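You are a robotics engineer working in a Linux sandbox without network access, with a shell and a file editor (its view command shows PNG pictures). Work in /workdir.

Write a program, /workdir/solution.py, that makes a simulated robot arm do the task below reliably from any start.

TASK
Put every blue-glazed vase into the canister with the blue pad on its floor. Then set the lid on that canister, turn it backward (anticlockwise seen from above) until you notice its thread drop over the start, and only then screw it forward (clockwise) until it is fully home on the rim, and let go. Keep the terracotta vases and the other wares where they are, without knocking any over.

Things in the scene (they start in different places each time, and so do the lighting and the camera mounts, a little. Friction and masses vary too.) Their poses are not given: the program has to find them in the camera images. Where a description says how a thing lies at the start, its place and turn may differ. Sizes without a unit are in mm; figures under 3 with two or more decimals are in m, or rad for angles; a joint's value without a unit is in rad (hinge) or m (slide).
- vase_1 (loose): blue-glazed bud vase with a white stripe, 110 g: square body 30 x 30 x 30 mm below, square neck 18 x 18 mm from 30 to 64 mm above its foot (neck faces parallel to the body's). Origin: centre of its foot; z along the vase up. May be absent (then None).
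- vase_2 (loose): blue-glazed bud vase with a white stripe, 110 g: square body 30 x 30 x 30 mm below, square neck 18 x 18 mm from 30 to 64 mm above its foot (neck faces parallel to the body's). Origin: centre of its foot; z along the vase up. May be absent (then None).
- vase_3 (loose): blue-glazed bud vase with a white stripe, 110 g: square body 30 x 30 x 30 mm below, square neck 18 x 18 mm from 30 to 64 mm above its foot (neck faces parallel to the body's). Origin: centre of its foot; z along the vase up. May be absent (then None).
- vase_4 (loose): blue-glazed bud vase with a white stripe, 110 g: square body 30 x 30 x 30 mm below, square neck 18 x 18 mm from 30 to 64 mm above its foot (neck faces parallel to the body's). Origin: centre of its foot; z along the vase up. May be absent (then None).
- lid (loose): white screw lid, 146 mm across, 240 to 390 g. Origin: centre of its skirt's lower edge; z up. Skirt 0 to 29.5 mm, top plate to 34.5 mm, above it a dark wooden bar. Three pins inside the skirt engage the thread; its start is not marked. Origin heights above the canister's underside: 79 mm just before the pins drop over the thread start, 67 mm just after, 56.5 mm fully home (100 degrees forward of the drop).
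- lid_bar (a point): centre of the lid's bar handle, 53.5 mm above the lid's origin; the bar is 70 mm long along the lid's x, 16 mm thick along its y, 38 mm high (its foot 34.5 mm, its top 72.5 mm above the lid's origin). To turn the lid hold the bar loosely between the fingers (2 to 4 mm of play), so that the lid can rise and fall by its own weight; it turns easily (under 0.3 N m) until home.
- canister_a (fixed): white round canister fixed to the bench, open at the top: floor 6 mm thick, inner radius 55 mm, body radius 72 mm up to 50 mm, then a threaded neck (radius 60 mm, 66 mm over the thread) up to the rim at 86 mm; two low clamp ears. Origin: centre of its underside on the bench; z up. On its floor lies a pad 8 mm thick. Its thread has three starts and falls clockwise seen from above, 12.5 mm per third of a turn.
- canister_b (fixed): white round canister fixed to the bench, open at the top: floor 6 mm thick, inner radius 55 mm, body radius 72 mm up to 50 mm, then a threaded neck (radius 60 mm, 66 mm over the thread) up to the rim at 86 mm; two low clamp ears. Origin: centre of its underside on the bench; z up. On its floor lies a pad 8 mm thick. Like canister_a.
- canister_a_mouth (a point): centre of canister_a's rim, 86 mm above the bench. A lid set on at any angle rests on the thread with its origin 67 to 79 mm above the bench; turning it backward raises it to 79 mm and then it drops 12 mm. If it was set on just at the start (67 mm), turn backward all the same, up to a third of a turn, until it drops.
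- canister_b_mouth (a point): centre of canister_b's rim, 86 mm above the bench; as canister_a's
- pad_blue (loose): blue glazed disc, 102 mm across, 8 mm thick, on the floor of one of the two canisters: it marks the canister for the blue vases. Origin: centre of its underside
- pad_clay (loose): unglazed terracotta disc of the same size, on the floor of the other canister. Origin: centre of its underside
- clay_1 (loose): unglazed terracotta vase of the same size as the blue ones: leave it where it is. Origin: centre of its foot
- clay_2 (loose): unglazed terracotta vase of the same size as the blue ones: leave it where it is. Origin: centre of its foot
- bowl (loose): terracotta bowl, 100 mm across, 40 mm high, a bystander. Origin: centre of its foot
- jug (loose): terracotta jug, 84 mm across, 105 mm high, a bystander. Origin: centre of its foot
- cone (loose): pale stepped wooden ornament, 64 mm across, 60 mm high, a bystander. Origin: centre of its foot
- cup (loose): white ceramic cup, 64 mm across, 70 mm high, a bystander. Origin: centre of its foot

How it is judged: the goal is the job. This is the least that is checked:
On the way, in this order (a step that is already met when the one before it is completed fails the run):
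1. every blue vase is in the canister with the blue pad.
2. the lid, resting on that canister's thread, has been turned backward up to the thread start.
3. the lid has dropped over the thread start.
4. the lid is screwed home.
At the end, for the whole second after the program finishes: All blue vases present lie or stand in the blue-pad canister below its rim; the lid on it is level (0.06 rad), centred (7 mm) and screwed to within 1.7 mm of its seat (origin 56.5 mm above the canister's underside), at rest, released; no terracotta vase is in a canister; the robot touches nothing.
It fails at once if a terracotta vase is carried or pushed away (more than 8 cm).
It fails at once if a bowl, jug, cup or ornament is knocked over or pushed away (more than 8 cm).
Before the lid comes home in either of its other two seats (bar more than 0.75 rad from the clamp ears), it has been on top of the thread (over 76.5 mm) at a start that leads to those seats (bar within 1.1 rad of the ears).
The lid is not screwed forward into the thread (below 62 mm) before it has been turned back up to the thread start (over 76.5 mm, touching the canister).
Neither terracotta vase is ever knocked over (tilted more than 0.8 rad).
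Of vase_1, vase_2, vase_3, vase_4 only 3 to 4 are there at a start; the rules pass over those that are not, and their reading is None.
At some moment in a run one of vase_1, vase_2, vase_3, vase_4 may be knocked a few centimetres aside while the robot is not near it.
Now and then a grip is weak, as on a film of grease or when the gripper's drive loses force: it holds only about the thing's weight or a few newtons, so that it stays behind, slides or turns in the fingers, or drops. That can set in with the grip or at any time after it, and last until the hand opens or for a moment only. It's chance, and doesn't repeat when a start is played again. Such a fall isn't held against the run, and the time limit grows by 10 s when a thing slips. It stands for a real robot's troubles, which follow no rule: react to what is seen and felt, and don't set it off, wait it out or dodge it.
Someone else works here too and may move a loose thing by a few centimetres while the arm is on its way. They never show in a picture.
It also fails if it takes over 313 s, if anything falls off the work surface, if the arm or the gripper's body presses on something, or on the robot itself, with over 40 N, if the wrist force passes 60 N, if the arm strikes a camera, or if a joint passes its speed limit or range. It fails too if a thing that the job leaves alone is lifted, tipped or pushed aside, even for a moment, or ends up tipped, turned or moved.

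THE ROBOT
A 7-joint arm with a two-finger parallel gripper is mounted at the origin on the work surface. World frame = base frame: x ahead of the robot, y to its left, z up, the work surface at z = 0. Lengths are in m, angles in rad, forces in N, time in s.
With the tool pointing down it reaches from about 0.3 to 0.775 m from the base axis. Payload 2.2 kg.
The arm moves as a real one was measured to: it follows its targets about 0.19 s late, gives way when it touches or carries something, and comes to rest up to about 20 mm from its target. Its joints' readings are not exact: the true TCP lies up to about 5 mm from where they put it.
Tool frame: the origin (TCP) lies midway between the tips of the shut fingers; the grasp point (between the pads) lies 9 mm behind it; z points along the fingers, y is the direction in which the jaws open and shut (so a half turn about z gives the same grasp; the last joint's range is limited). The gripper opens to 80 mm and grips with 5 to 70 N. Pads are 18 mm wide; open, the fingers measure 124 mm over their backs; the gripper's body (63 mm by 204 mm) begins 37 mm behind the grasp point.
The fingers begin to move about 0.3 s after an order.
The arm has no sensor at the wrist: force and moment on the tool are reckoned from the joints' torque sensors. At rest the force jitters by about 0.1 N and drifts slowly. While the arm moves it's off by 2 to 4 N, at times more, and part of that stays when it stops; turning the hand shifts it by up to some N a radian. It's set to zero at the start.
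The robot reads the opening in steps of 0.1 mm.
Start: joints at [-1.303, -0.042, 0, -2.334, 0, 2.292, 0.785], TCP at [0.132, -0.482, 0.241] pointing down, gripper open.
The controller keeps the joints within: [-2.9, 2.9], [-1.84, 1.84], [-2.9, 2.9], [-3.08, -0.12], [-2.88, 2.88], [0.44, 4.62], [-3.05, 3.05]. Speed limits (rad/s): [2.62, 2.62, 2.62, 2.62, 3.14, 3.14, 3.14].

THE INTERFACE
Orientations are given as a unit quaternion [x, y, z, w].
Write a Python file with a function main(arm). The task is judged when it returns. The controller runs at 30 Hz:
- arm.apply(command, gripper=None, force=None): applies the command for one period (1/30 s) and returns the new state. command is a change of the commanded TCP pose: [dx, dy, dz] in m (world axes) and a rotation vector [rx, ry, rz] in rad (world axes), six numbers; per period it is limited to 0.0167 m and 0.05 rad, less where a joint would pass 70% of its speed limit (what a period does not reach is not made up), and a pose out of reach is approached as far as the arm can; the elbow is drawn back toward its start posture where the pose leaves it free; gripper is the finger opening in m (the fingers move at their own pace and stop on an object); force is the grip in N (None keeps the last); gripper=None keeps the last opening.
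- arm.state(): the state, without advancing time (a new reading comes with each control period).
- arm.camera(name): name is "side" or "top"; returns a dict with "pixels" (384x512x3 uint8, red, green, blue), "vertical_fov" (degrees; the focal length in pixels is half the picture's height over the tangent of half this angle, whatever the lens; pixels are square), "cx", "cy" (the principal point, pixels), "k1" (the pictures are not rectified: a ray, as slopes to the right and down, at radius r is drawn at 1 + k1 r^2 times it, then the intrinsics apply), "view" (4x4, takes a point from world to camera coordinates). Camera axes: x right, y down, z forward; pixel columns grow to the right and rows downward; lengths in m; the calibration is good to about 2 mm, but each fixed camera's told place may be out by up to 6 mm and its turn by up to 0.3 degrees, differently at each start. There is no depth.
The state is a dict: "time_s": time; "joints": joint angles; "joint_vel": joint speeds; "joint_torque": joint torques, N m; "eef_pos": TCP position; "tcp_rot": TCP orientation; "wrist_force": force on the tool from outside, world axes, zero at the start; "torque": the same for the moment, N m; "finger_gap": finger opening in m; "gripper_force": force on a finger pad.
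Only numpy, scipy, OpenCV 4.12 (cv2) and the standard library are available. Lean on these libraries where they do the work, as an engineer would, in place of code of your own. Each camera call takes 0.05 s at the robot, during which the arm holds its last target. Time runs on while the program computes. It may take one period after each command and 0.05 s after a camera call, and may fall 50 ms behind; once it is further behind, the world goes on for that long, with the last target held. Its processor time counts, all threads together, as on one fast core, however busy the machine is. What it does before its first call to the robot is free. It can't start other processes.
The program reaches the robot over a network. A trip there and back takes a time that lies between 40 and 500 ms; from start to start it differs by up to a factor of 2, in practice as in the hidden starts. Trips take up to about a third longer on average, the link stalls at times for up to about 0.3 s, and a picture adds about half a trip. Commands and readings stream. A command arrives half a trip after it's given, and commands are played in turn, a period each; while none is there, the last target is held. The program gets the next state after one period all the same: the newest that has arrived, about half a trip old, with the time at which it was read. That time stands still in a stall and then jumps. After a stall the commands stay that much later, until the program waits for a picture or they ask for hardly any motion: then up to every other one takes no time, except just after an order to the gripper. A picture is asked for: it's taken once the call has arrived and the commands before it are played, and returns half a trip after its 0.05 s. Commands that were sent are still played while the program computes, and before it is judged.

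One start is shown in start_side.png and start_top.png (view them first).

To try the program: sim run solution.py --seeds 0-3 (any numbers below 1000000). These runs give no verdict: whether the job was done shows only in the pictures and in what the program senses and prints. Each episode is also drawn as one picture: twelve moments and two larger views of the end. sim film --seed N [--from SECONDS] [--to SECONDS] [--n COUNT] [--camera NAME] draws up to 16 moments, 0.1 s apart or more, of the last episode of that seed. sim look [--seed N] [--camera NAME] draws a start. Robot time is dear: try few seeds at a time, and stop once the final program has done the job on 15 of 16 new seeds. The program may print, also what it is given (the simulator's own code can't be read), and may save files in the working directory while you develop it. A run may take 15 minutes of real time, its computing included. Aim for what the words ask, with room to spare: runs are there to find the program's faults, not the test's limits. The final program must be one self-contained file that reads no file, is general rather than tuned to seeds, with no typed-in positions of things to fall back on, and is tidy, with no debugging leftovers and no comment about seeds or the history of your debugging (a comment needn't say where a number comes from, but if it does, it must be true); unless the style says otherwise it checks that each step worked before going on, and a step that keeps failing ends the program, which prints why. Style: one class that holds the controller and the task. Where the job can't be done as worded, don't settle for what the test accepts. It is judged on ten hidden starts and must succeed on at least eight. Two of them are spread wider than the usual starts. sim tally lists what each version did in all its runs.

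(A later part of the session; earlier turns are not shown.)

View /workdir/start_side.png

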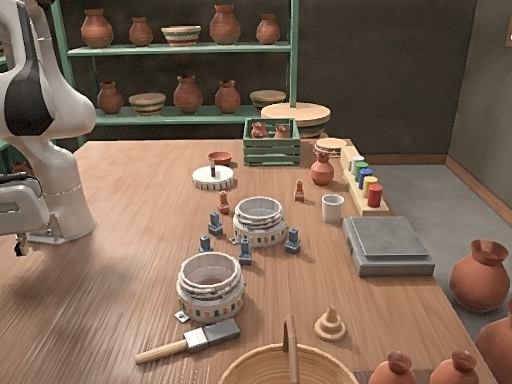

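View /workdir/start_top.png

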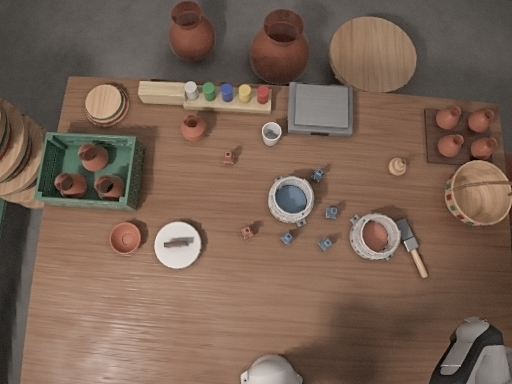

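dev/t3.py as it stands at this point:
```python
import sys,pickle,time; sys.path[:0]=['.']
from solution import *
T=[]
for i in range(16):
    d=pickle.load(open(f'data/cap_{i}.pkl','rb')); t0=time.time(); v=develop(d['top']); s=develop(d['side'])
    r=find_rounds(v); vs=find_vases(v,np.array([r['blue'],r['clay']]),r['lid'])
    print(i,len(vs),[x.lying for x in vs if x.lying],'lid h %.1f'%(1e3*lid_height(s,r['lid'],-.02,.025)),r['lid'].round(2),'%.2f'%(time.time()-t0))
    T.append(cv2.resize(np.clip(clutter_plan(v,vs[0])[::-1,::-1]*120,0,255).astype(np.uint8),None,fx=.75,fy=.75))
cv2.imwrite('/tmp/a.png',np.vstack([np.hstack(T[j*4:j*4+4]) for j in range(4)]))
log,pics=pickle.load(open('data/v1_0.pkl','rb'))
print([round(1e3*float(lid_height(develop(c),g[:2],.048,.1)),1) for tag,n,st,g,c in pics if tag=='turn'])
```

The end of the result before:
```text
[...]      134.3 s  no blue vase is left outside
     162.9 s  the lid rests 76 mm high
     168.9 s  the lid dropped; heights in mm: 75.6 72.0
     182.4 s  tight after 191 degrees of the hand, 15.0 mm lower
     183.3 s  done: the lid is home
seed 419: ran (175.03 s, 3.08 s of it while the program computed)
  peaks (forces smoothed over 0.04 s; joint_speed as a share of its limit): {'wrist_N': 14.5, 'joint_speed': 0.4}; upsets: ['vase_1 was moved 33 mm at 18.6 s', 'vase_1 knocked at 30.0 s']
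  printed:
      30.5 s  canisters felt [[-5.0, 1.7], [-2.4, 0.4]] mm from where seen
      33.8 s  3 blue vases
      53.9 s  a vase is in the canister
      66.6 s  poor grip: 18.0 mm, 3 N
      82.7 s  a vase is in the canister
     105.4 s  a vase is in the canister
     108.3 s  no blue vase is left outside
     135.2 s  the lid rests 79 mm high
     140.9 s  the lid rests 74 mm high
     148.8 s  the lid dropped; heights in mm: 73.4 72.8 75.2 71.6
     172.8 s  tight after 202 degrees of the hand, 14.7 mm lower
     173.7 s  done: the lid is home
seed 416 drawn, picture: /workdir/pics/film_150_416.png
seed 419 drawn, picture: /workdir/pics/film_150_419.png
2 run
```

```bash
cd /workdir && cat > dev/ends.py <<'E'
import sys,cv2,glob,numpy as np,os
T=[]
for n in sys.argv[1:]:
    f=max(glob.glob(f'pics/film_*_{n}.png'),key=os.path.getmtime); im=cv2.imread(f)
    first=cv2.resize(im[:225,:300],(600,450),interpolation=cv2.INTER_CUBIC)
    t=np.hstack([first,im[675:]]); cv2.putText(t,n,(120,30),0,1,(0,255,255),2); T.append(t)
cv2.imwrite('/tmp/a.png',np.vstack(T))
E
python3 dev/ends.py 416 419; md5sum solution.py
```

View /tmp/a.png

```text
654baf4ba4f29b9228248e60f4c70278  solution.py
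```

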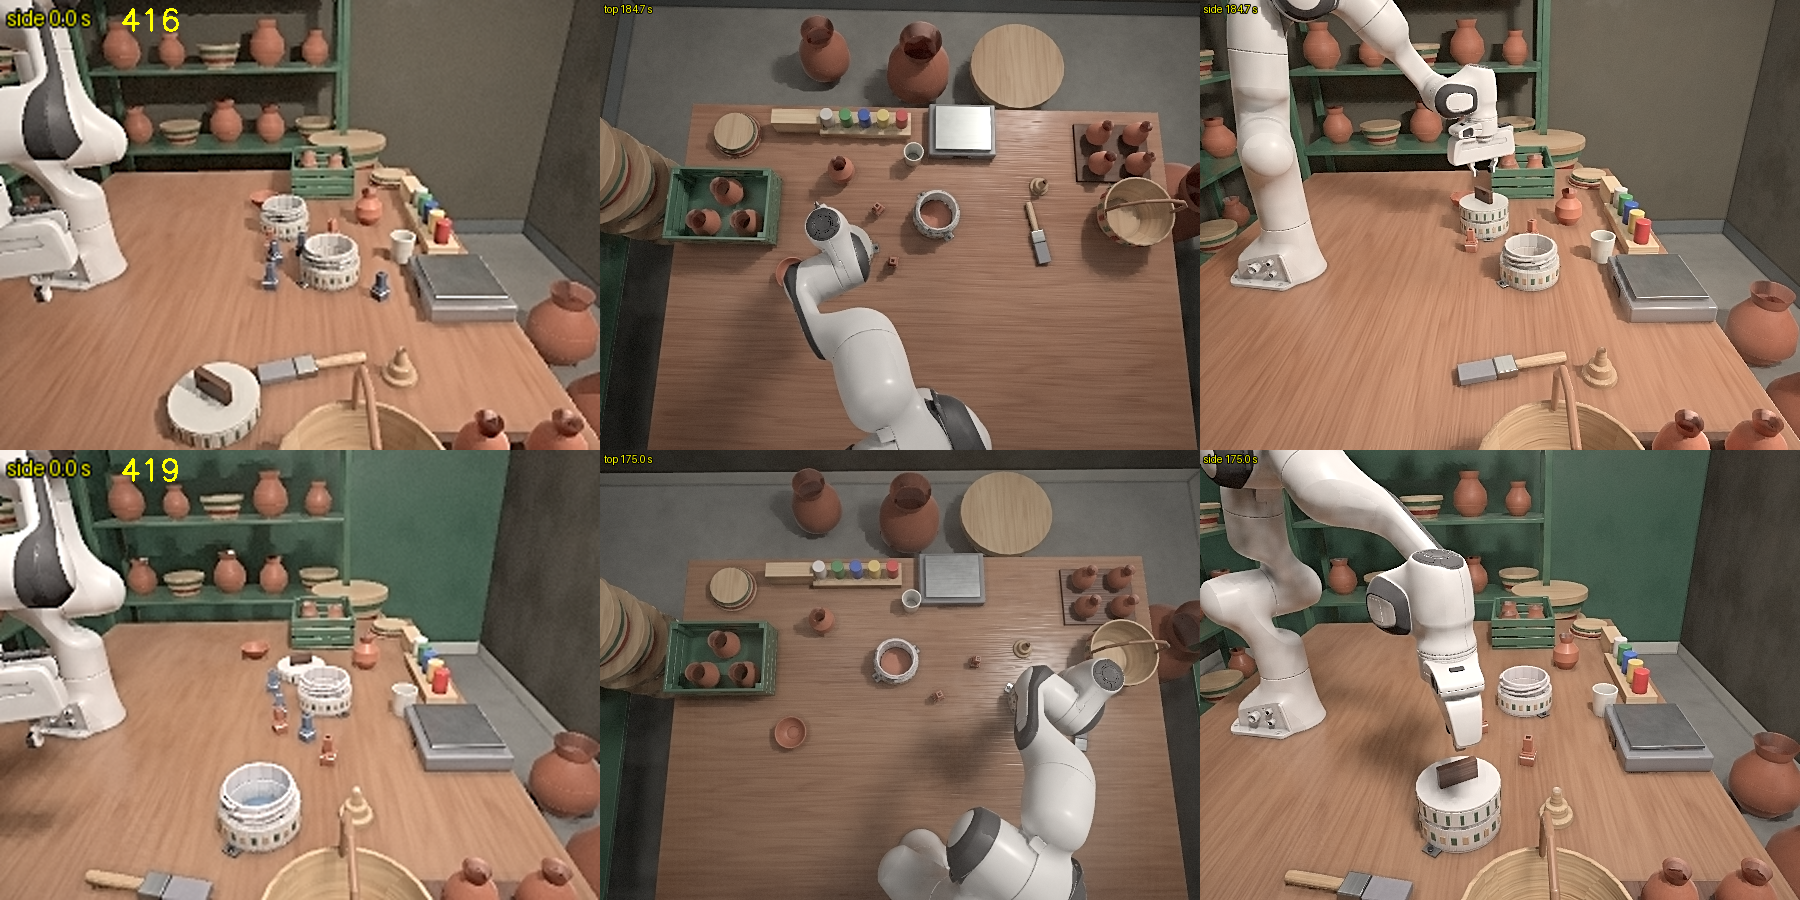

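```bash
cd /workdir && sim run solution.py --seeds 500-503 && python3 dev/ends.py 500 501 502 503
```

View /tmp/a.png

```text
seed 500: ran (172.22 s, 3.12 s of it while the program computed)
  peaks (forces smoothed over 0.04 s; joint_speed as a share of its limit): {'wrist_N': 19.36, 'joint_speed': 0.45}; upsets: ['vase_1 was moved 22 mm at 42.1 s']
  printed:
      32.4 s  canisters felt [[-5.1, 2.0], [-4.1, 1.2]] mm from where seen
      39.1 s  3 blue vases
      47.3 s  poor grip: 18.0 mm, 3 N
      62.3 s  a vase is in the canister
      86.0 s  a vase is in the canister
     106.9 s  a vase is in the canister
     110.8 s  no blue vase is left outside
     136.7 s  the lid rests 80 mm high
     142.2 s  the lid rests 75 mm high
     147.0 s  the lid dropped; heights in mm: 76.4 69.9
     169.7 s  tight after 173 degrees of the hand, 10.6 mm lower
     170.6 s  done: the lid is home
seed 501: ran (163.32 s, 2.77 s of it while the program computed)
  peaks (forces smoothed over 0.04 s; joint_speed as a share of its limit): {'wrist_N': 11.31, 'joint_speed': 0.41}; upsets: ['vase_4 knocked at 16.6 s']
  printed:
      31.9 s  canisters felt [[8.5, -2.3], [9.7, -2.1]] mm from where seen
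      35.5 s  3 blue vases
      57.2 s  a vase is in the canister
      81.2 s  a vase is in the canister
     106.1 s  a vase is in the canister
     108.8 s  no blue vase is left outside
     138.3 s  the lid rests 68 mm high
     148.1 s  the lid dropped; heights in mm: 67.2 69.3 71.4 74.5 75.1 69.8
     161.1 s  tight after 178 degrees of the hand, 15.1 mm lower
     162.0 s  done: the lid is home
seed 502: ran (179.06 s, 4.1 s of it while the program computed)
  peaks (forces smoothed over 0.04 s; joint_speed as a share of its limit): {'wrist_N': 12.12, 'joint_speed': 0.41}; upsets: ['vase_1 was moved 20 mm at 2.3 s', 'vase_1 knocked at 50.4 s']
  printed:
      32.3 s  canisters felt [[-4.1, -4.0], [-3.0, -2.6]] mm from where seen
      37.2 s  4 blue vases
      46.2 s  poor grip: 17.9 mm, 11 N
      59.7 s  a vase is in the canister
      82.7 s  a vase is in the canister
     104.4 s  a vase is in the canister
     124.4 s  a vase is in the canister
     128.5 s  no blue vase is left outside
     158.2 s  the lid rests 71 mm high
     165.5 s  the lid dropped; heights in mm: 71.4 72.9 75.0 70.2
     176.8 s  tight after 162 degrees of the hand, 13.5 mm lower
     177.7 s  done: the lid is home
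seed 503: ran (196.86 s, 4.73 s of it while the program computed)
  peaks (forces smoothed over 0.04 s; joint_speed as a share of its limit): {'wrist_N': 12.04, 'joint_speed': 0.4}; upsets: ['vase_4 knocked at 50.4 s']
  printed:
      32.6 s  canisters felt [[7.1, -2.2], [7.3, -3.3]] mm from where seen
      36.9 s  4 blue vases
      57.0 s  a vase is in the canister
      83.6 s  a vase is in the canister
     110.1 s  a vase is in the canister
     134.7 s  a vase is in the canister
     139.8 s  no blue vase is left outside
     155.6 s  poor grip: 15.9 mm, 33 N
     171.2 s  the lid rests 68 mm high
     181.1 s  the lid dropped; heights in mm: 67.3 69.4 72.1 71.2 76.0 68.0
     194.6 s  tight after 175 degrees of the hand, 10.3 mm lower
     195.5 s  done: the lid is home
seed 500 drawn, picture: /workdir/pics/film_154_500.png
seed 501 drawn, picture: /workdir/pics/film_154_501.png
seed 502 drawn, picture: /workdir/pics/film_154_502.png
seed 503 drawn, picture: /workdir/pics/film_154_503.png
4 run
```

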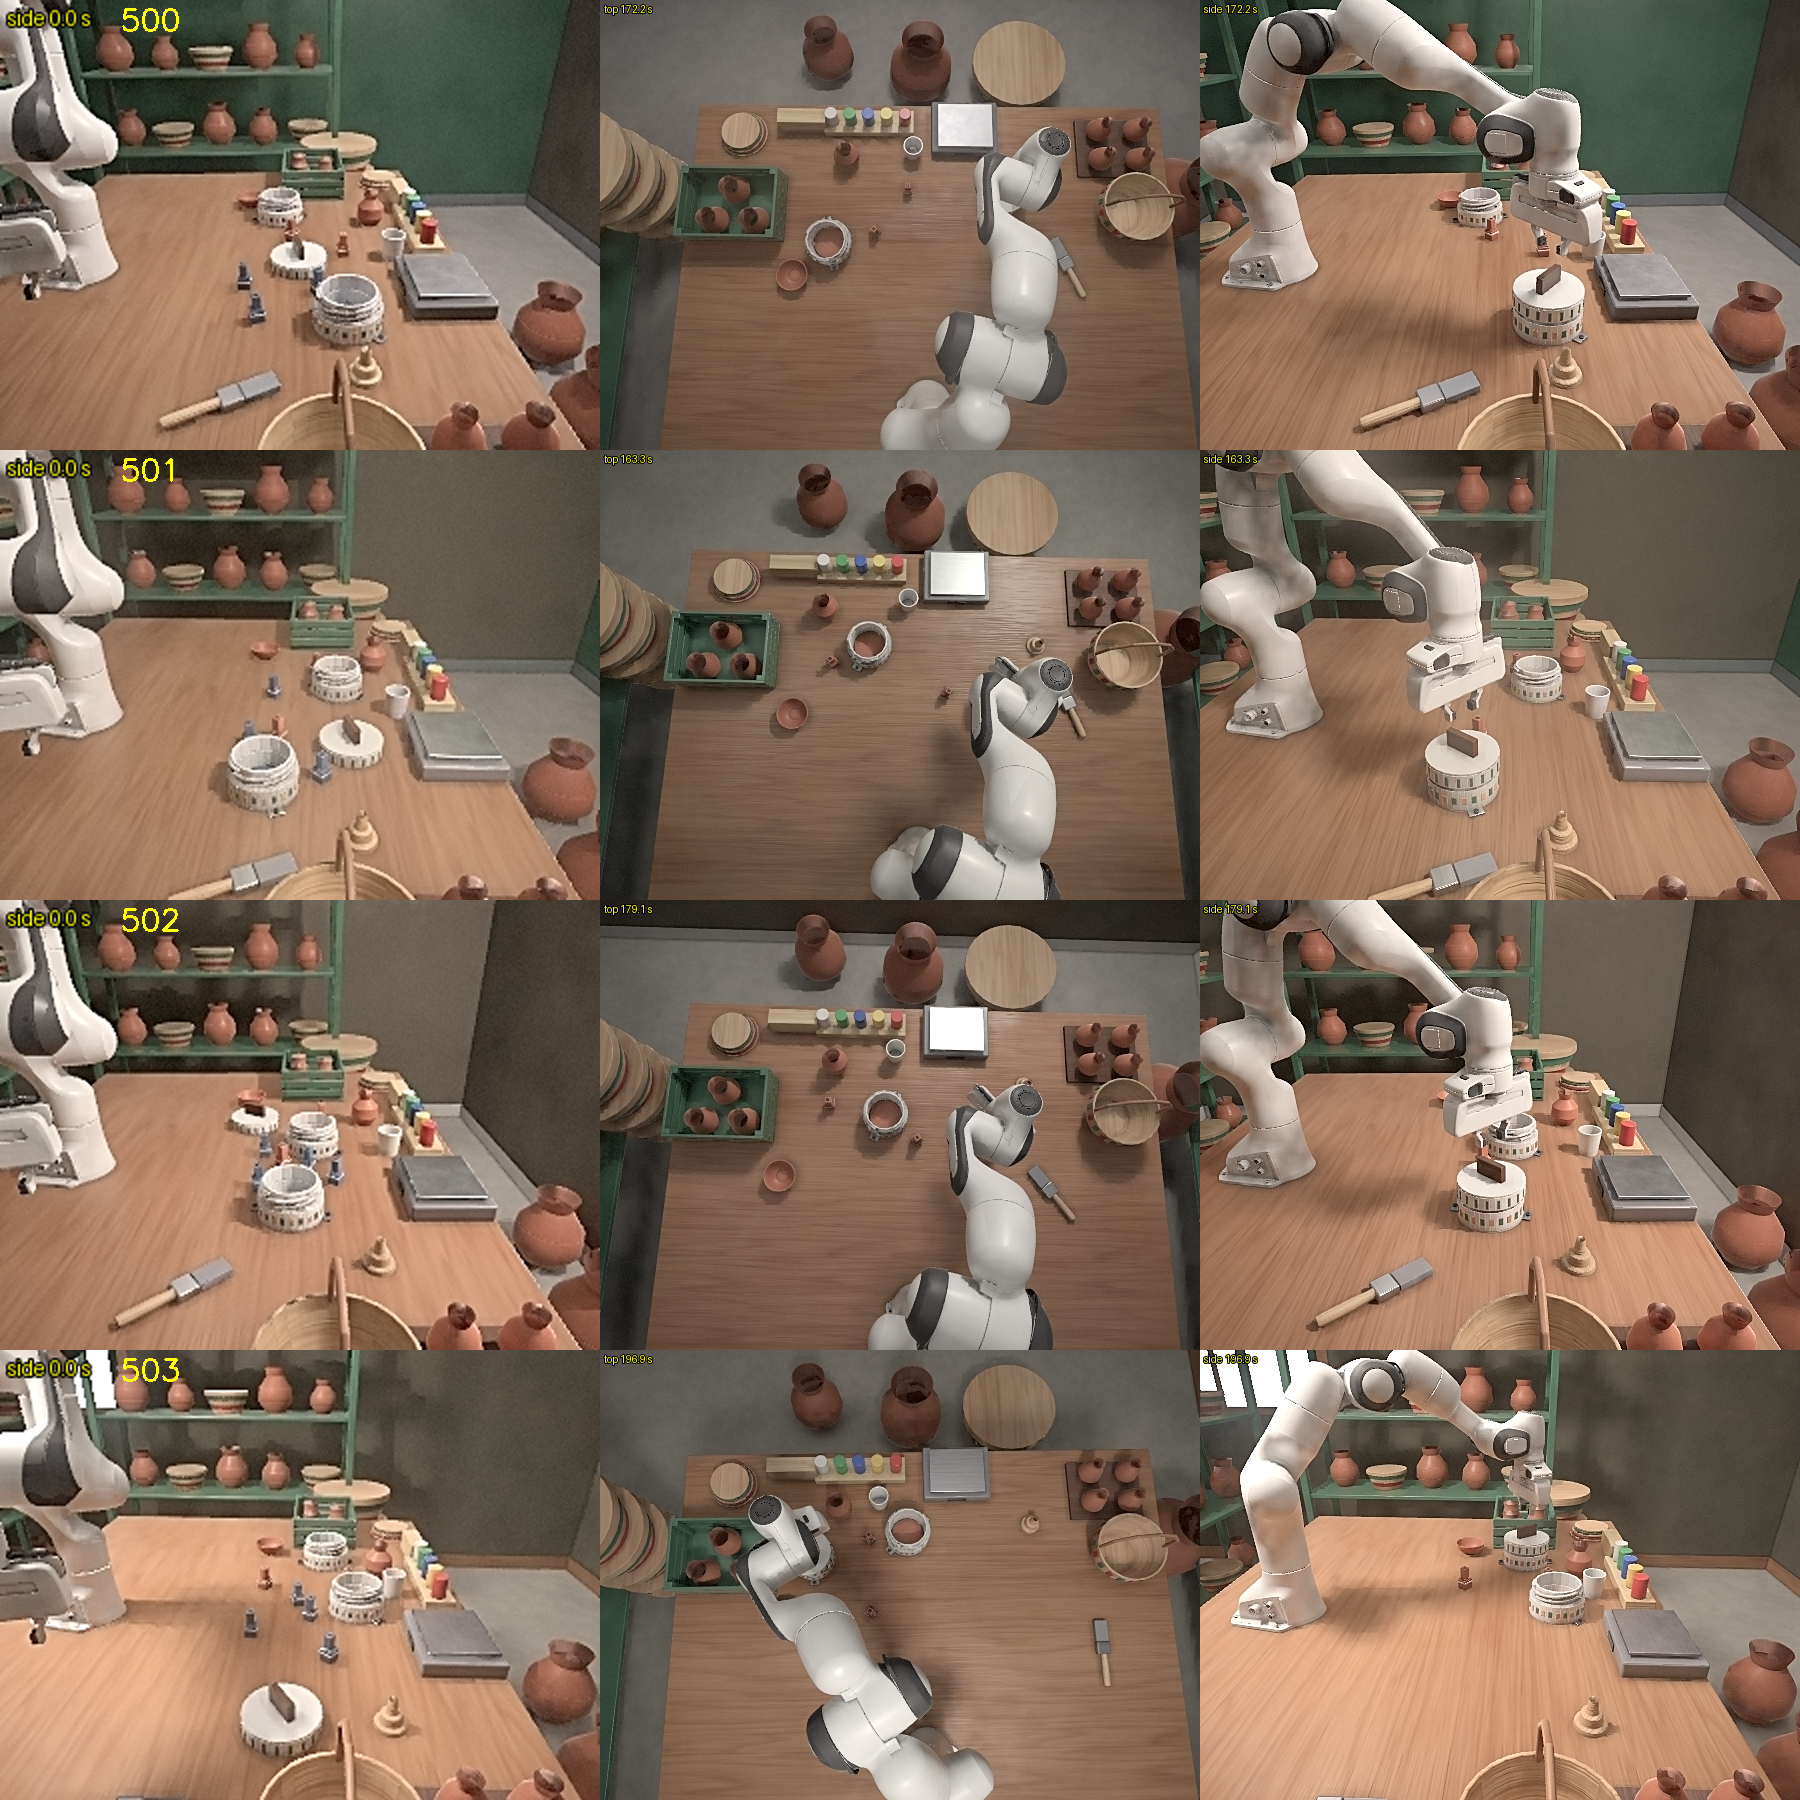

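```bash
cd /workdir && sim run solution.py --seeds 504-507 && python3 dev/ends.py 504 505 506 507
```

View /tmp/a.png

```text
seed 504: ran (171.28 s, 3.08 s of it while the program computed)
  peaks (forces smoothed over 0.04 s; joint_speed as a share of its limit): {'wrist_N': 6.96, 'joint_speed': 0.41}; upsets: ['vase_1 knocked at 64.3 s']
  printed:
      32.7 s  canisters felt [[-0.7, -3.7], [-1.7, -2.8]] mm from where seen
      39.2 s  3 blue vases
      47.3 s  poor grip: 17.9 mm, 9 N
      62.2 s  a vase is in the canister
      83.7 s  a vase is in the canister
      95.4 s  poor grip: 17.9 mm, 17 N
     109.2 s  a vase is in the canister
     113.5 s  no blue vase is left outside
     140.3 s  the lid rests 77 mm high
     146.7 s  the lid rests 71 mm high
     155.9 s  the lid dropped; heights in mm: 71.8 71.8 74.4 75.6 70.9
     169.0 s  tight after 195 degrees of the hand, 15.6 mm lower
     169.9 s  done: the lid is home
seed 505: ran (202.9 s, 4.05 s of it while the program computed)
  peaks (forces smoothed over 0.04 s; joint_speed as a share of its limit): {'wrist_N': 11.62, 'joint_speed': 0.43}; upsets: ['vase_4 knocked at 24.4 s']
  printed:
      39.9 s  canisters felt [[-1.3, -8.1], [-2.5, -7.8]] mm from where seen
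      45.8 s  4 blue vases
      66.8 s  a vase is in the canister
      92.8 s  a vase is in the canister
     120.0 s  a vase is in the canister
     133.6 s  poor grip: 18.0 mm, 3 N
     150.0 s  a vase is in the canister
     155.4 s  no blue vase is left outside
     184.5 s  the lid rests 74 mm high
     189.2 s  the lid dropped; heights in mm: 76.1 71.8
     200.6 s  tight after 179 degrees of the hand, 13.7 mm lower
     201.5 s  done: the lid is home
seed 506: ran (200.79 s, 4.85 s of it while the program computed)
  peaks (forces smoothed over 0.04 s; joint_speed as a share of its limit): {'wrist_N': 8.06, 'joint_speed': 0.41}; upsets: ['vase_1 was moved 34 mm at 3.4 s', 'vase_4 knocked at 32.5 s']
  printed:
      32.7 s  canisters felt [[3.4, -1.3], [1.9, -0.6]] mm from where seen
      36.7 s  4 blue vases
      45.7 s  poor grip: 17.9 mm, 14 N
      62.0 s  a vase is in the canister
      87.1 s  a vase is in the canister
     109.3 s  a vase is in the canister
     118.4 s  something has moved since the last look
     143.9 s  a vase is in the canister
     149.3 s  no blue vase is left outside
     164.9 s  poor grip: 16.0 mm, 9 N
     167.5 s  poor grip: 15.9 mm, 29 N
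     179.3 s  the lid rests 72 mm high
     186.7 s  the lid dropped; heights in mm: 71.9 73.9 75.5 70.4
     198.5 s  tight after 175 degrees of the hand, 15.1 mm lower
     199.4 s  done: the lid is home
seed 507: ran (175.04 s, 3.36 s of it while the program computed)
  peaks (forces smoothed over 0.04 s; joint_speed as a share of its limit): {'wrist_N': 11.46, 'joint_speed': 0.42}; upsets: ['vase_3 knocked at 18.1 s']
  printed:
      33.2 s  canisters felt [[2.6, -7.5], [3.0, -9.0]] mm from where seen
      39.8 s  3 blue vases
      60.1 s  a vase is in the canister
      83.6 s  a vase is in the canister
     107.6 s  a vase is in the canister
     112.3 s  no blue vase is left outside
     139.9 s  the lid rests 83 mm high
     144.0 s  the lid rests 82 mm high
     148.2 s  the lid rests 82 mm high
     152.8 s  the lid rests 71 mm high
     160.6 s  the lid dropped; heights in mm: 70.6 72.0 74.7 69.3
     172.7 s  tight after 175 degrees of the hand, 13.6 mm lower
     173.6 s  done: the lid is home
seed 504 drawn, picture: /workdir/pics/film_158_504.png
seed 505 drawn, picture: /workdir/pics/film_158_505.png
seed 506 drawn, picture: /workdir/pics/film_158_506.png
seed 507 drawn, picture: /workdir/pics/film_158_507.png
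4 run
```

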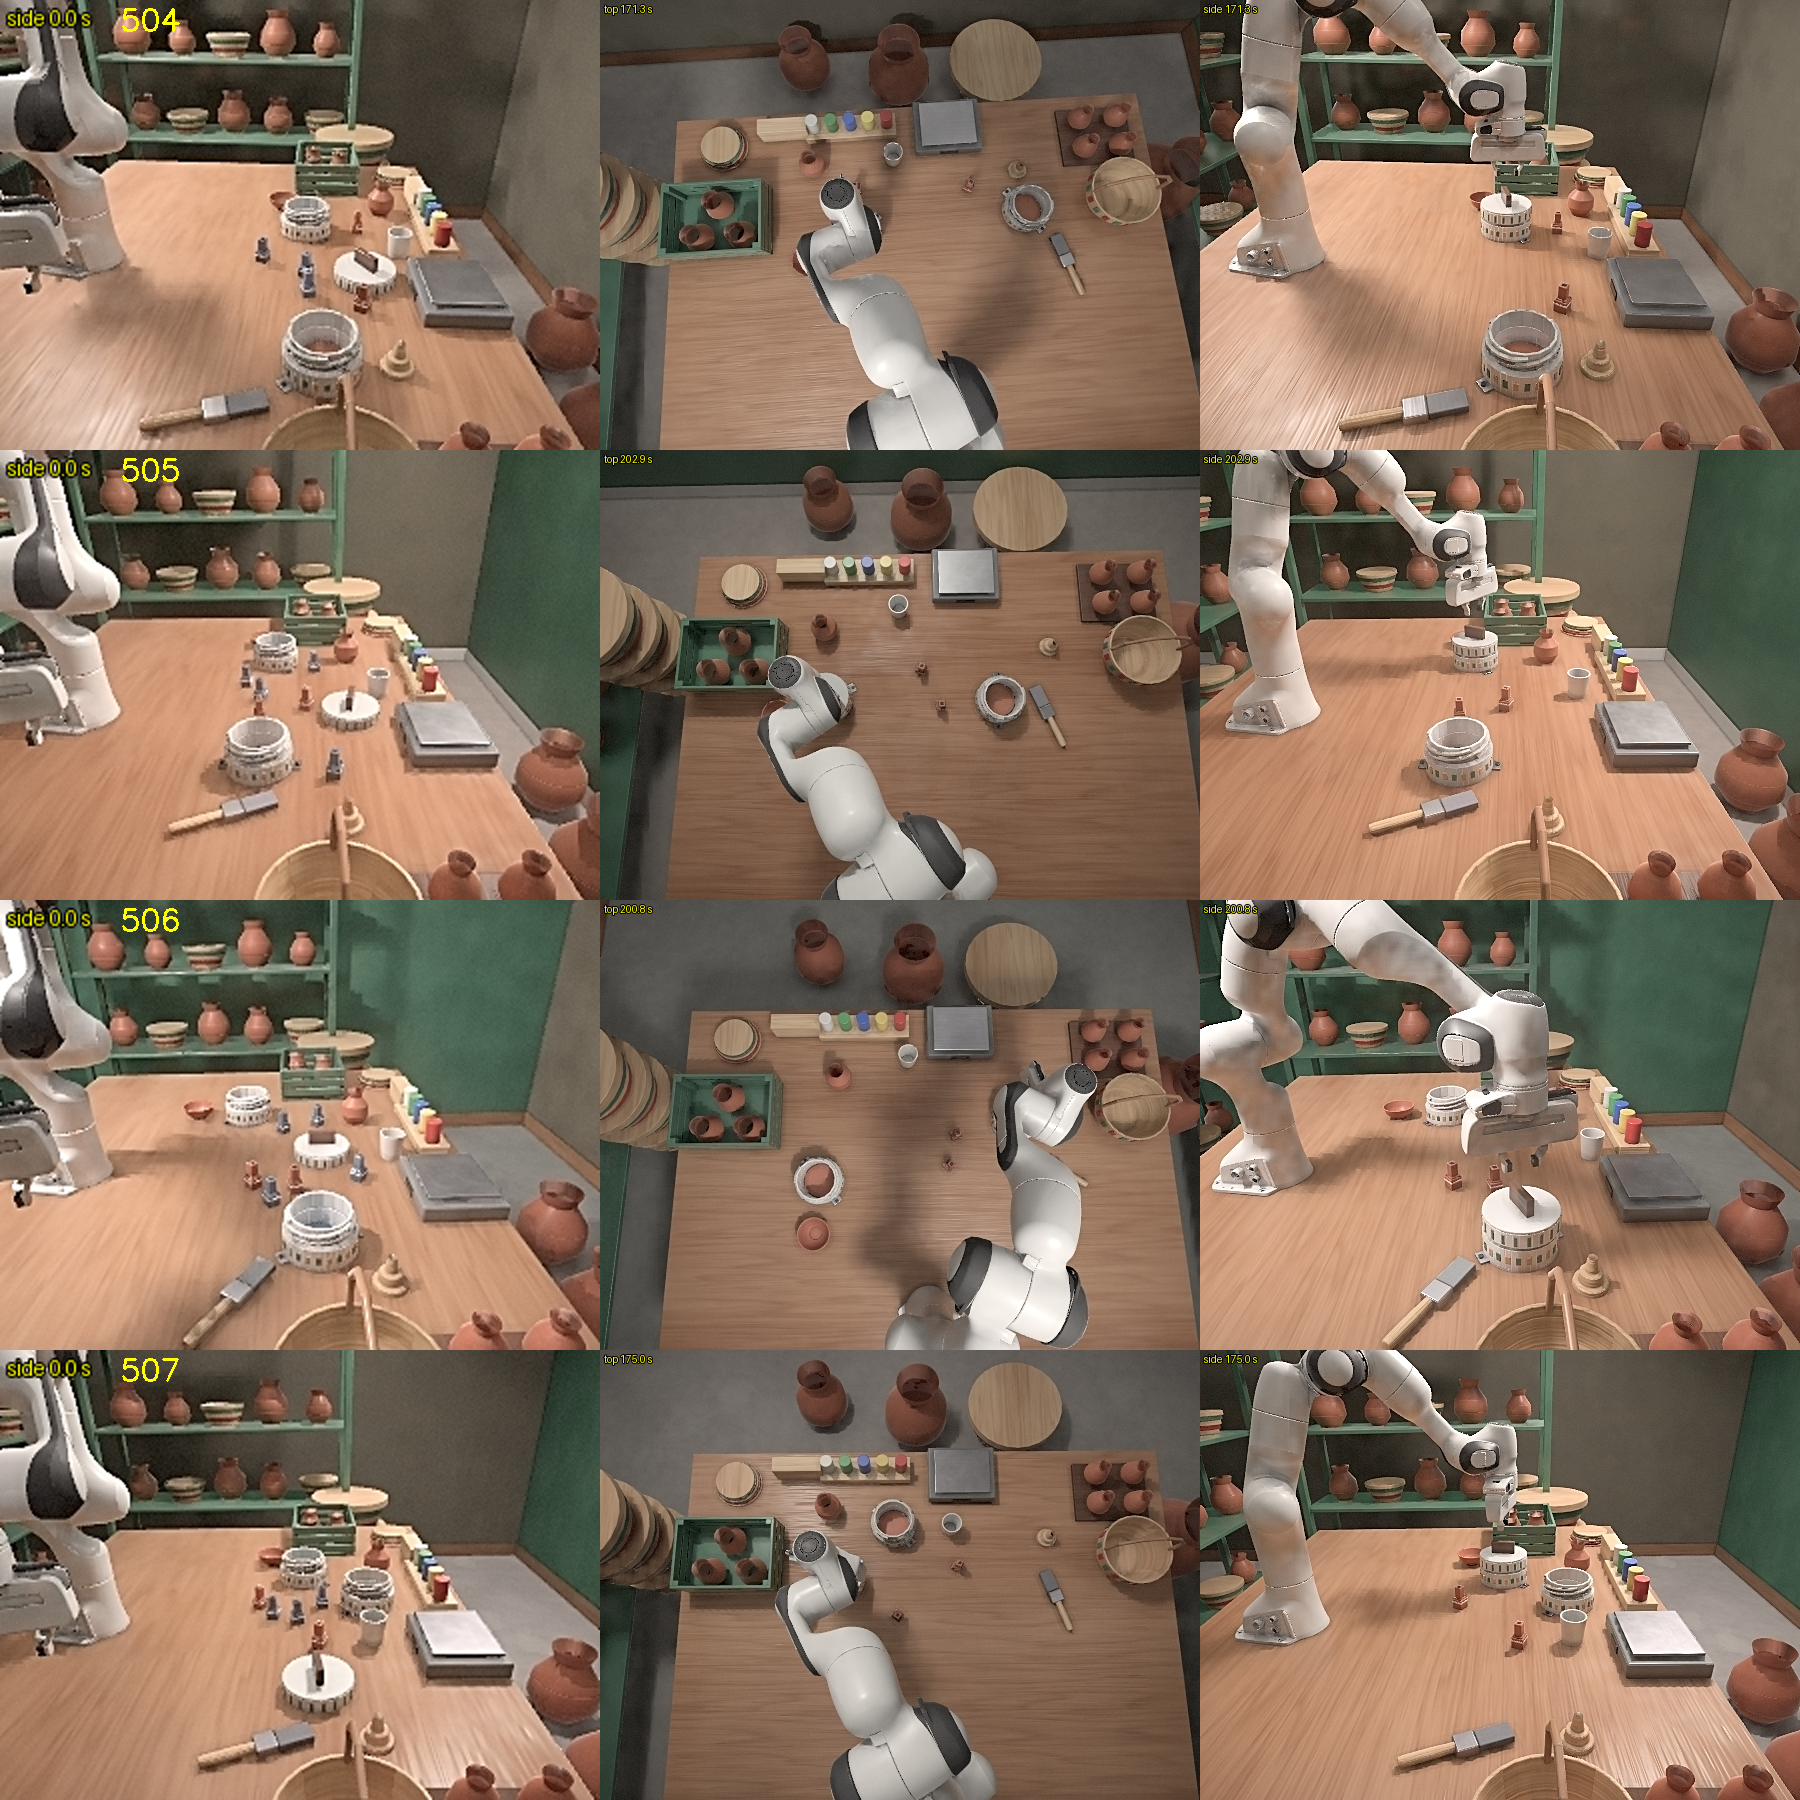

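```bash
cd /workdir && sim run solution.py --seeds 508-511 && python3 dev/ends.py 508 509 510 511
```

View /tmp/a.png

```text
seed 508: ran (175.87 s, 3.08 s of it while the program computed)
  peaks (forces smoothed over 0.04 s; joint_speed as a share of its limit): {'wrist_N': 8.65, 'joint_speed': 0.43}; upsets: ['vase_1 was moved 34 mm at 4.1 s']
  printed:
      36.8 s  canisters felt [[8.2, -3.5], [7.9, -4.2]] mm from where seen
      41.3 s  3 blue vases
      64.7 s  a vase is in the canister
      89.1 s  a vase is in the canister
     111.7 s  a vase is in the canister
     116.1 s  no blue vase is left outside
     131.7 s  poor grip: 16.0 mm, 13 N
     135.1 s  poor grip: 15.7 mm, 34 N
     152.8 s  the lid rests 67 mm high
     161.5 s  the lid dropped; heights in mm: 67.9 70.3 72.5 74.6 69.2
     173.6 s  tight after 167 degrees of the hand, 13.3 mm lower
     174.5 s  done: the lid is home
seed 509: ran (187.53 s, 3.83 s of it while the program computed)
  peaks (forces smoothed over 0.04 s; joint_speed as a share of its limit): {'wrist_N': 11.86, 'joint_speed': 0.42}; upsets: ['vase_2 knocked at 16.7 s']
  printed:
      33.7 s  canisters felt [[5.7, -2.3], [5.8, -6.3]] mm from where seen
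      37.2 s  4 blue vases
      57.9 s  a vase is in the canister
      83.7 s  a vase is in the canister
     106.0 s  a vase is in the canister
     127.8 s  a vase is in the canister
     132.2 s  no blue vase is left outside
     159.7 s  the lid rests 77 mm high
     165.2 s  the lid rests 72 mm high
     172.6 s  the lid dropped; heights in mm: 72.7 72.7 76.5 70.8
     185.1 s  tight after 182 degrees of the hand, 14.9 mm lower
     186.0 s  done: the lid is home
seed 510: ran (179.99 s, 3.22 s of it while the program computed)
  peaks (forces smoothed over 0.04 s; joint_speed as a share of its limit): {'wrist_N': 9.15, 'joint_speed': 0.43}; upsets: ['vase_4 knocked at 39.6 s']
  printed:
      39.2 s  canisters felt [[7.6, -7.2], [5.9, -6.0]] mm from where seen
      45.5 s  3 blue vases
      66.6 s  a vase is in the canister
      90.8 s  a vase is in the canister
     115.2 s  a vase is in the canister
     120.2 s  no blue vase is left outside
     145.2 s  the lid rests 79 mm high
     150.9 s  the lid rests 74 mm high
     155.9 s  the lid dropped; heights in mm: 74.6 70.8
     177.7 s  tight after 174 degrees of the hand, 14.1 mm lower
     178.6 s  done: the lid is home
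seed 511: ran (192.7 s, 4.13 s of it while the program computed)
  peaks (forces smoothed over 0.04 s; joint_speed as a share of its limit): {'wrist_N': 11.89, 'joint_speed': 0.42}
  printed:
      37.3 s  canisters felt [[-0.8, 5.8], [0.7, 6.5]] mm from where seen
      41.2 s  4 blue vases
      61.0 s  a vase is in the canister
      85.5 s  a vase is in the canister
      97.0 s  poor grip: 17.8 mm, 35 N
     109.6 s  a vase is in the canister
     123.8 s  poor grip: 18.0 mm, 2 N
     136.5 s  a vase is in the canister
     140.7 s  no blue vase is left outside
     168.3 s  the lid rests 71 mm high
     176.8 s  the lid dropped; heights in mm: 70.4 71.9 74.5 76.8 72.5
     190.4 s  tight after 197 degrees of the hand, 19.0 mm lower
     191.3 s  done: the lid is home
seed 508 drawn, picture: /workdir/pics/film_162_508.png
seed 509 drawn, picture: /workdir/pics/film_162_509.png
seed 510 drawn, picture: /workdir/pics/film_162_510.png
seed 511 drawn, picture: /workdir/pics/film_162_511.png
4 run
```

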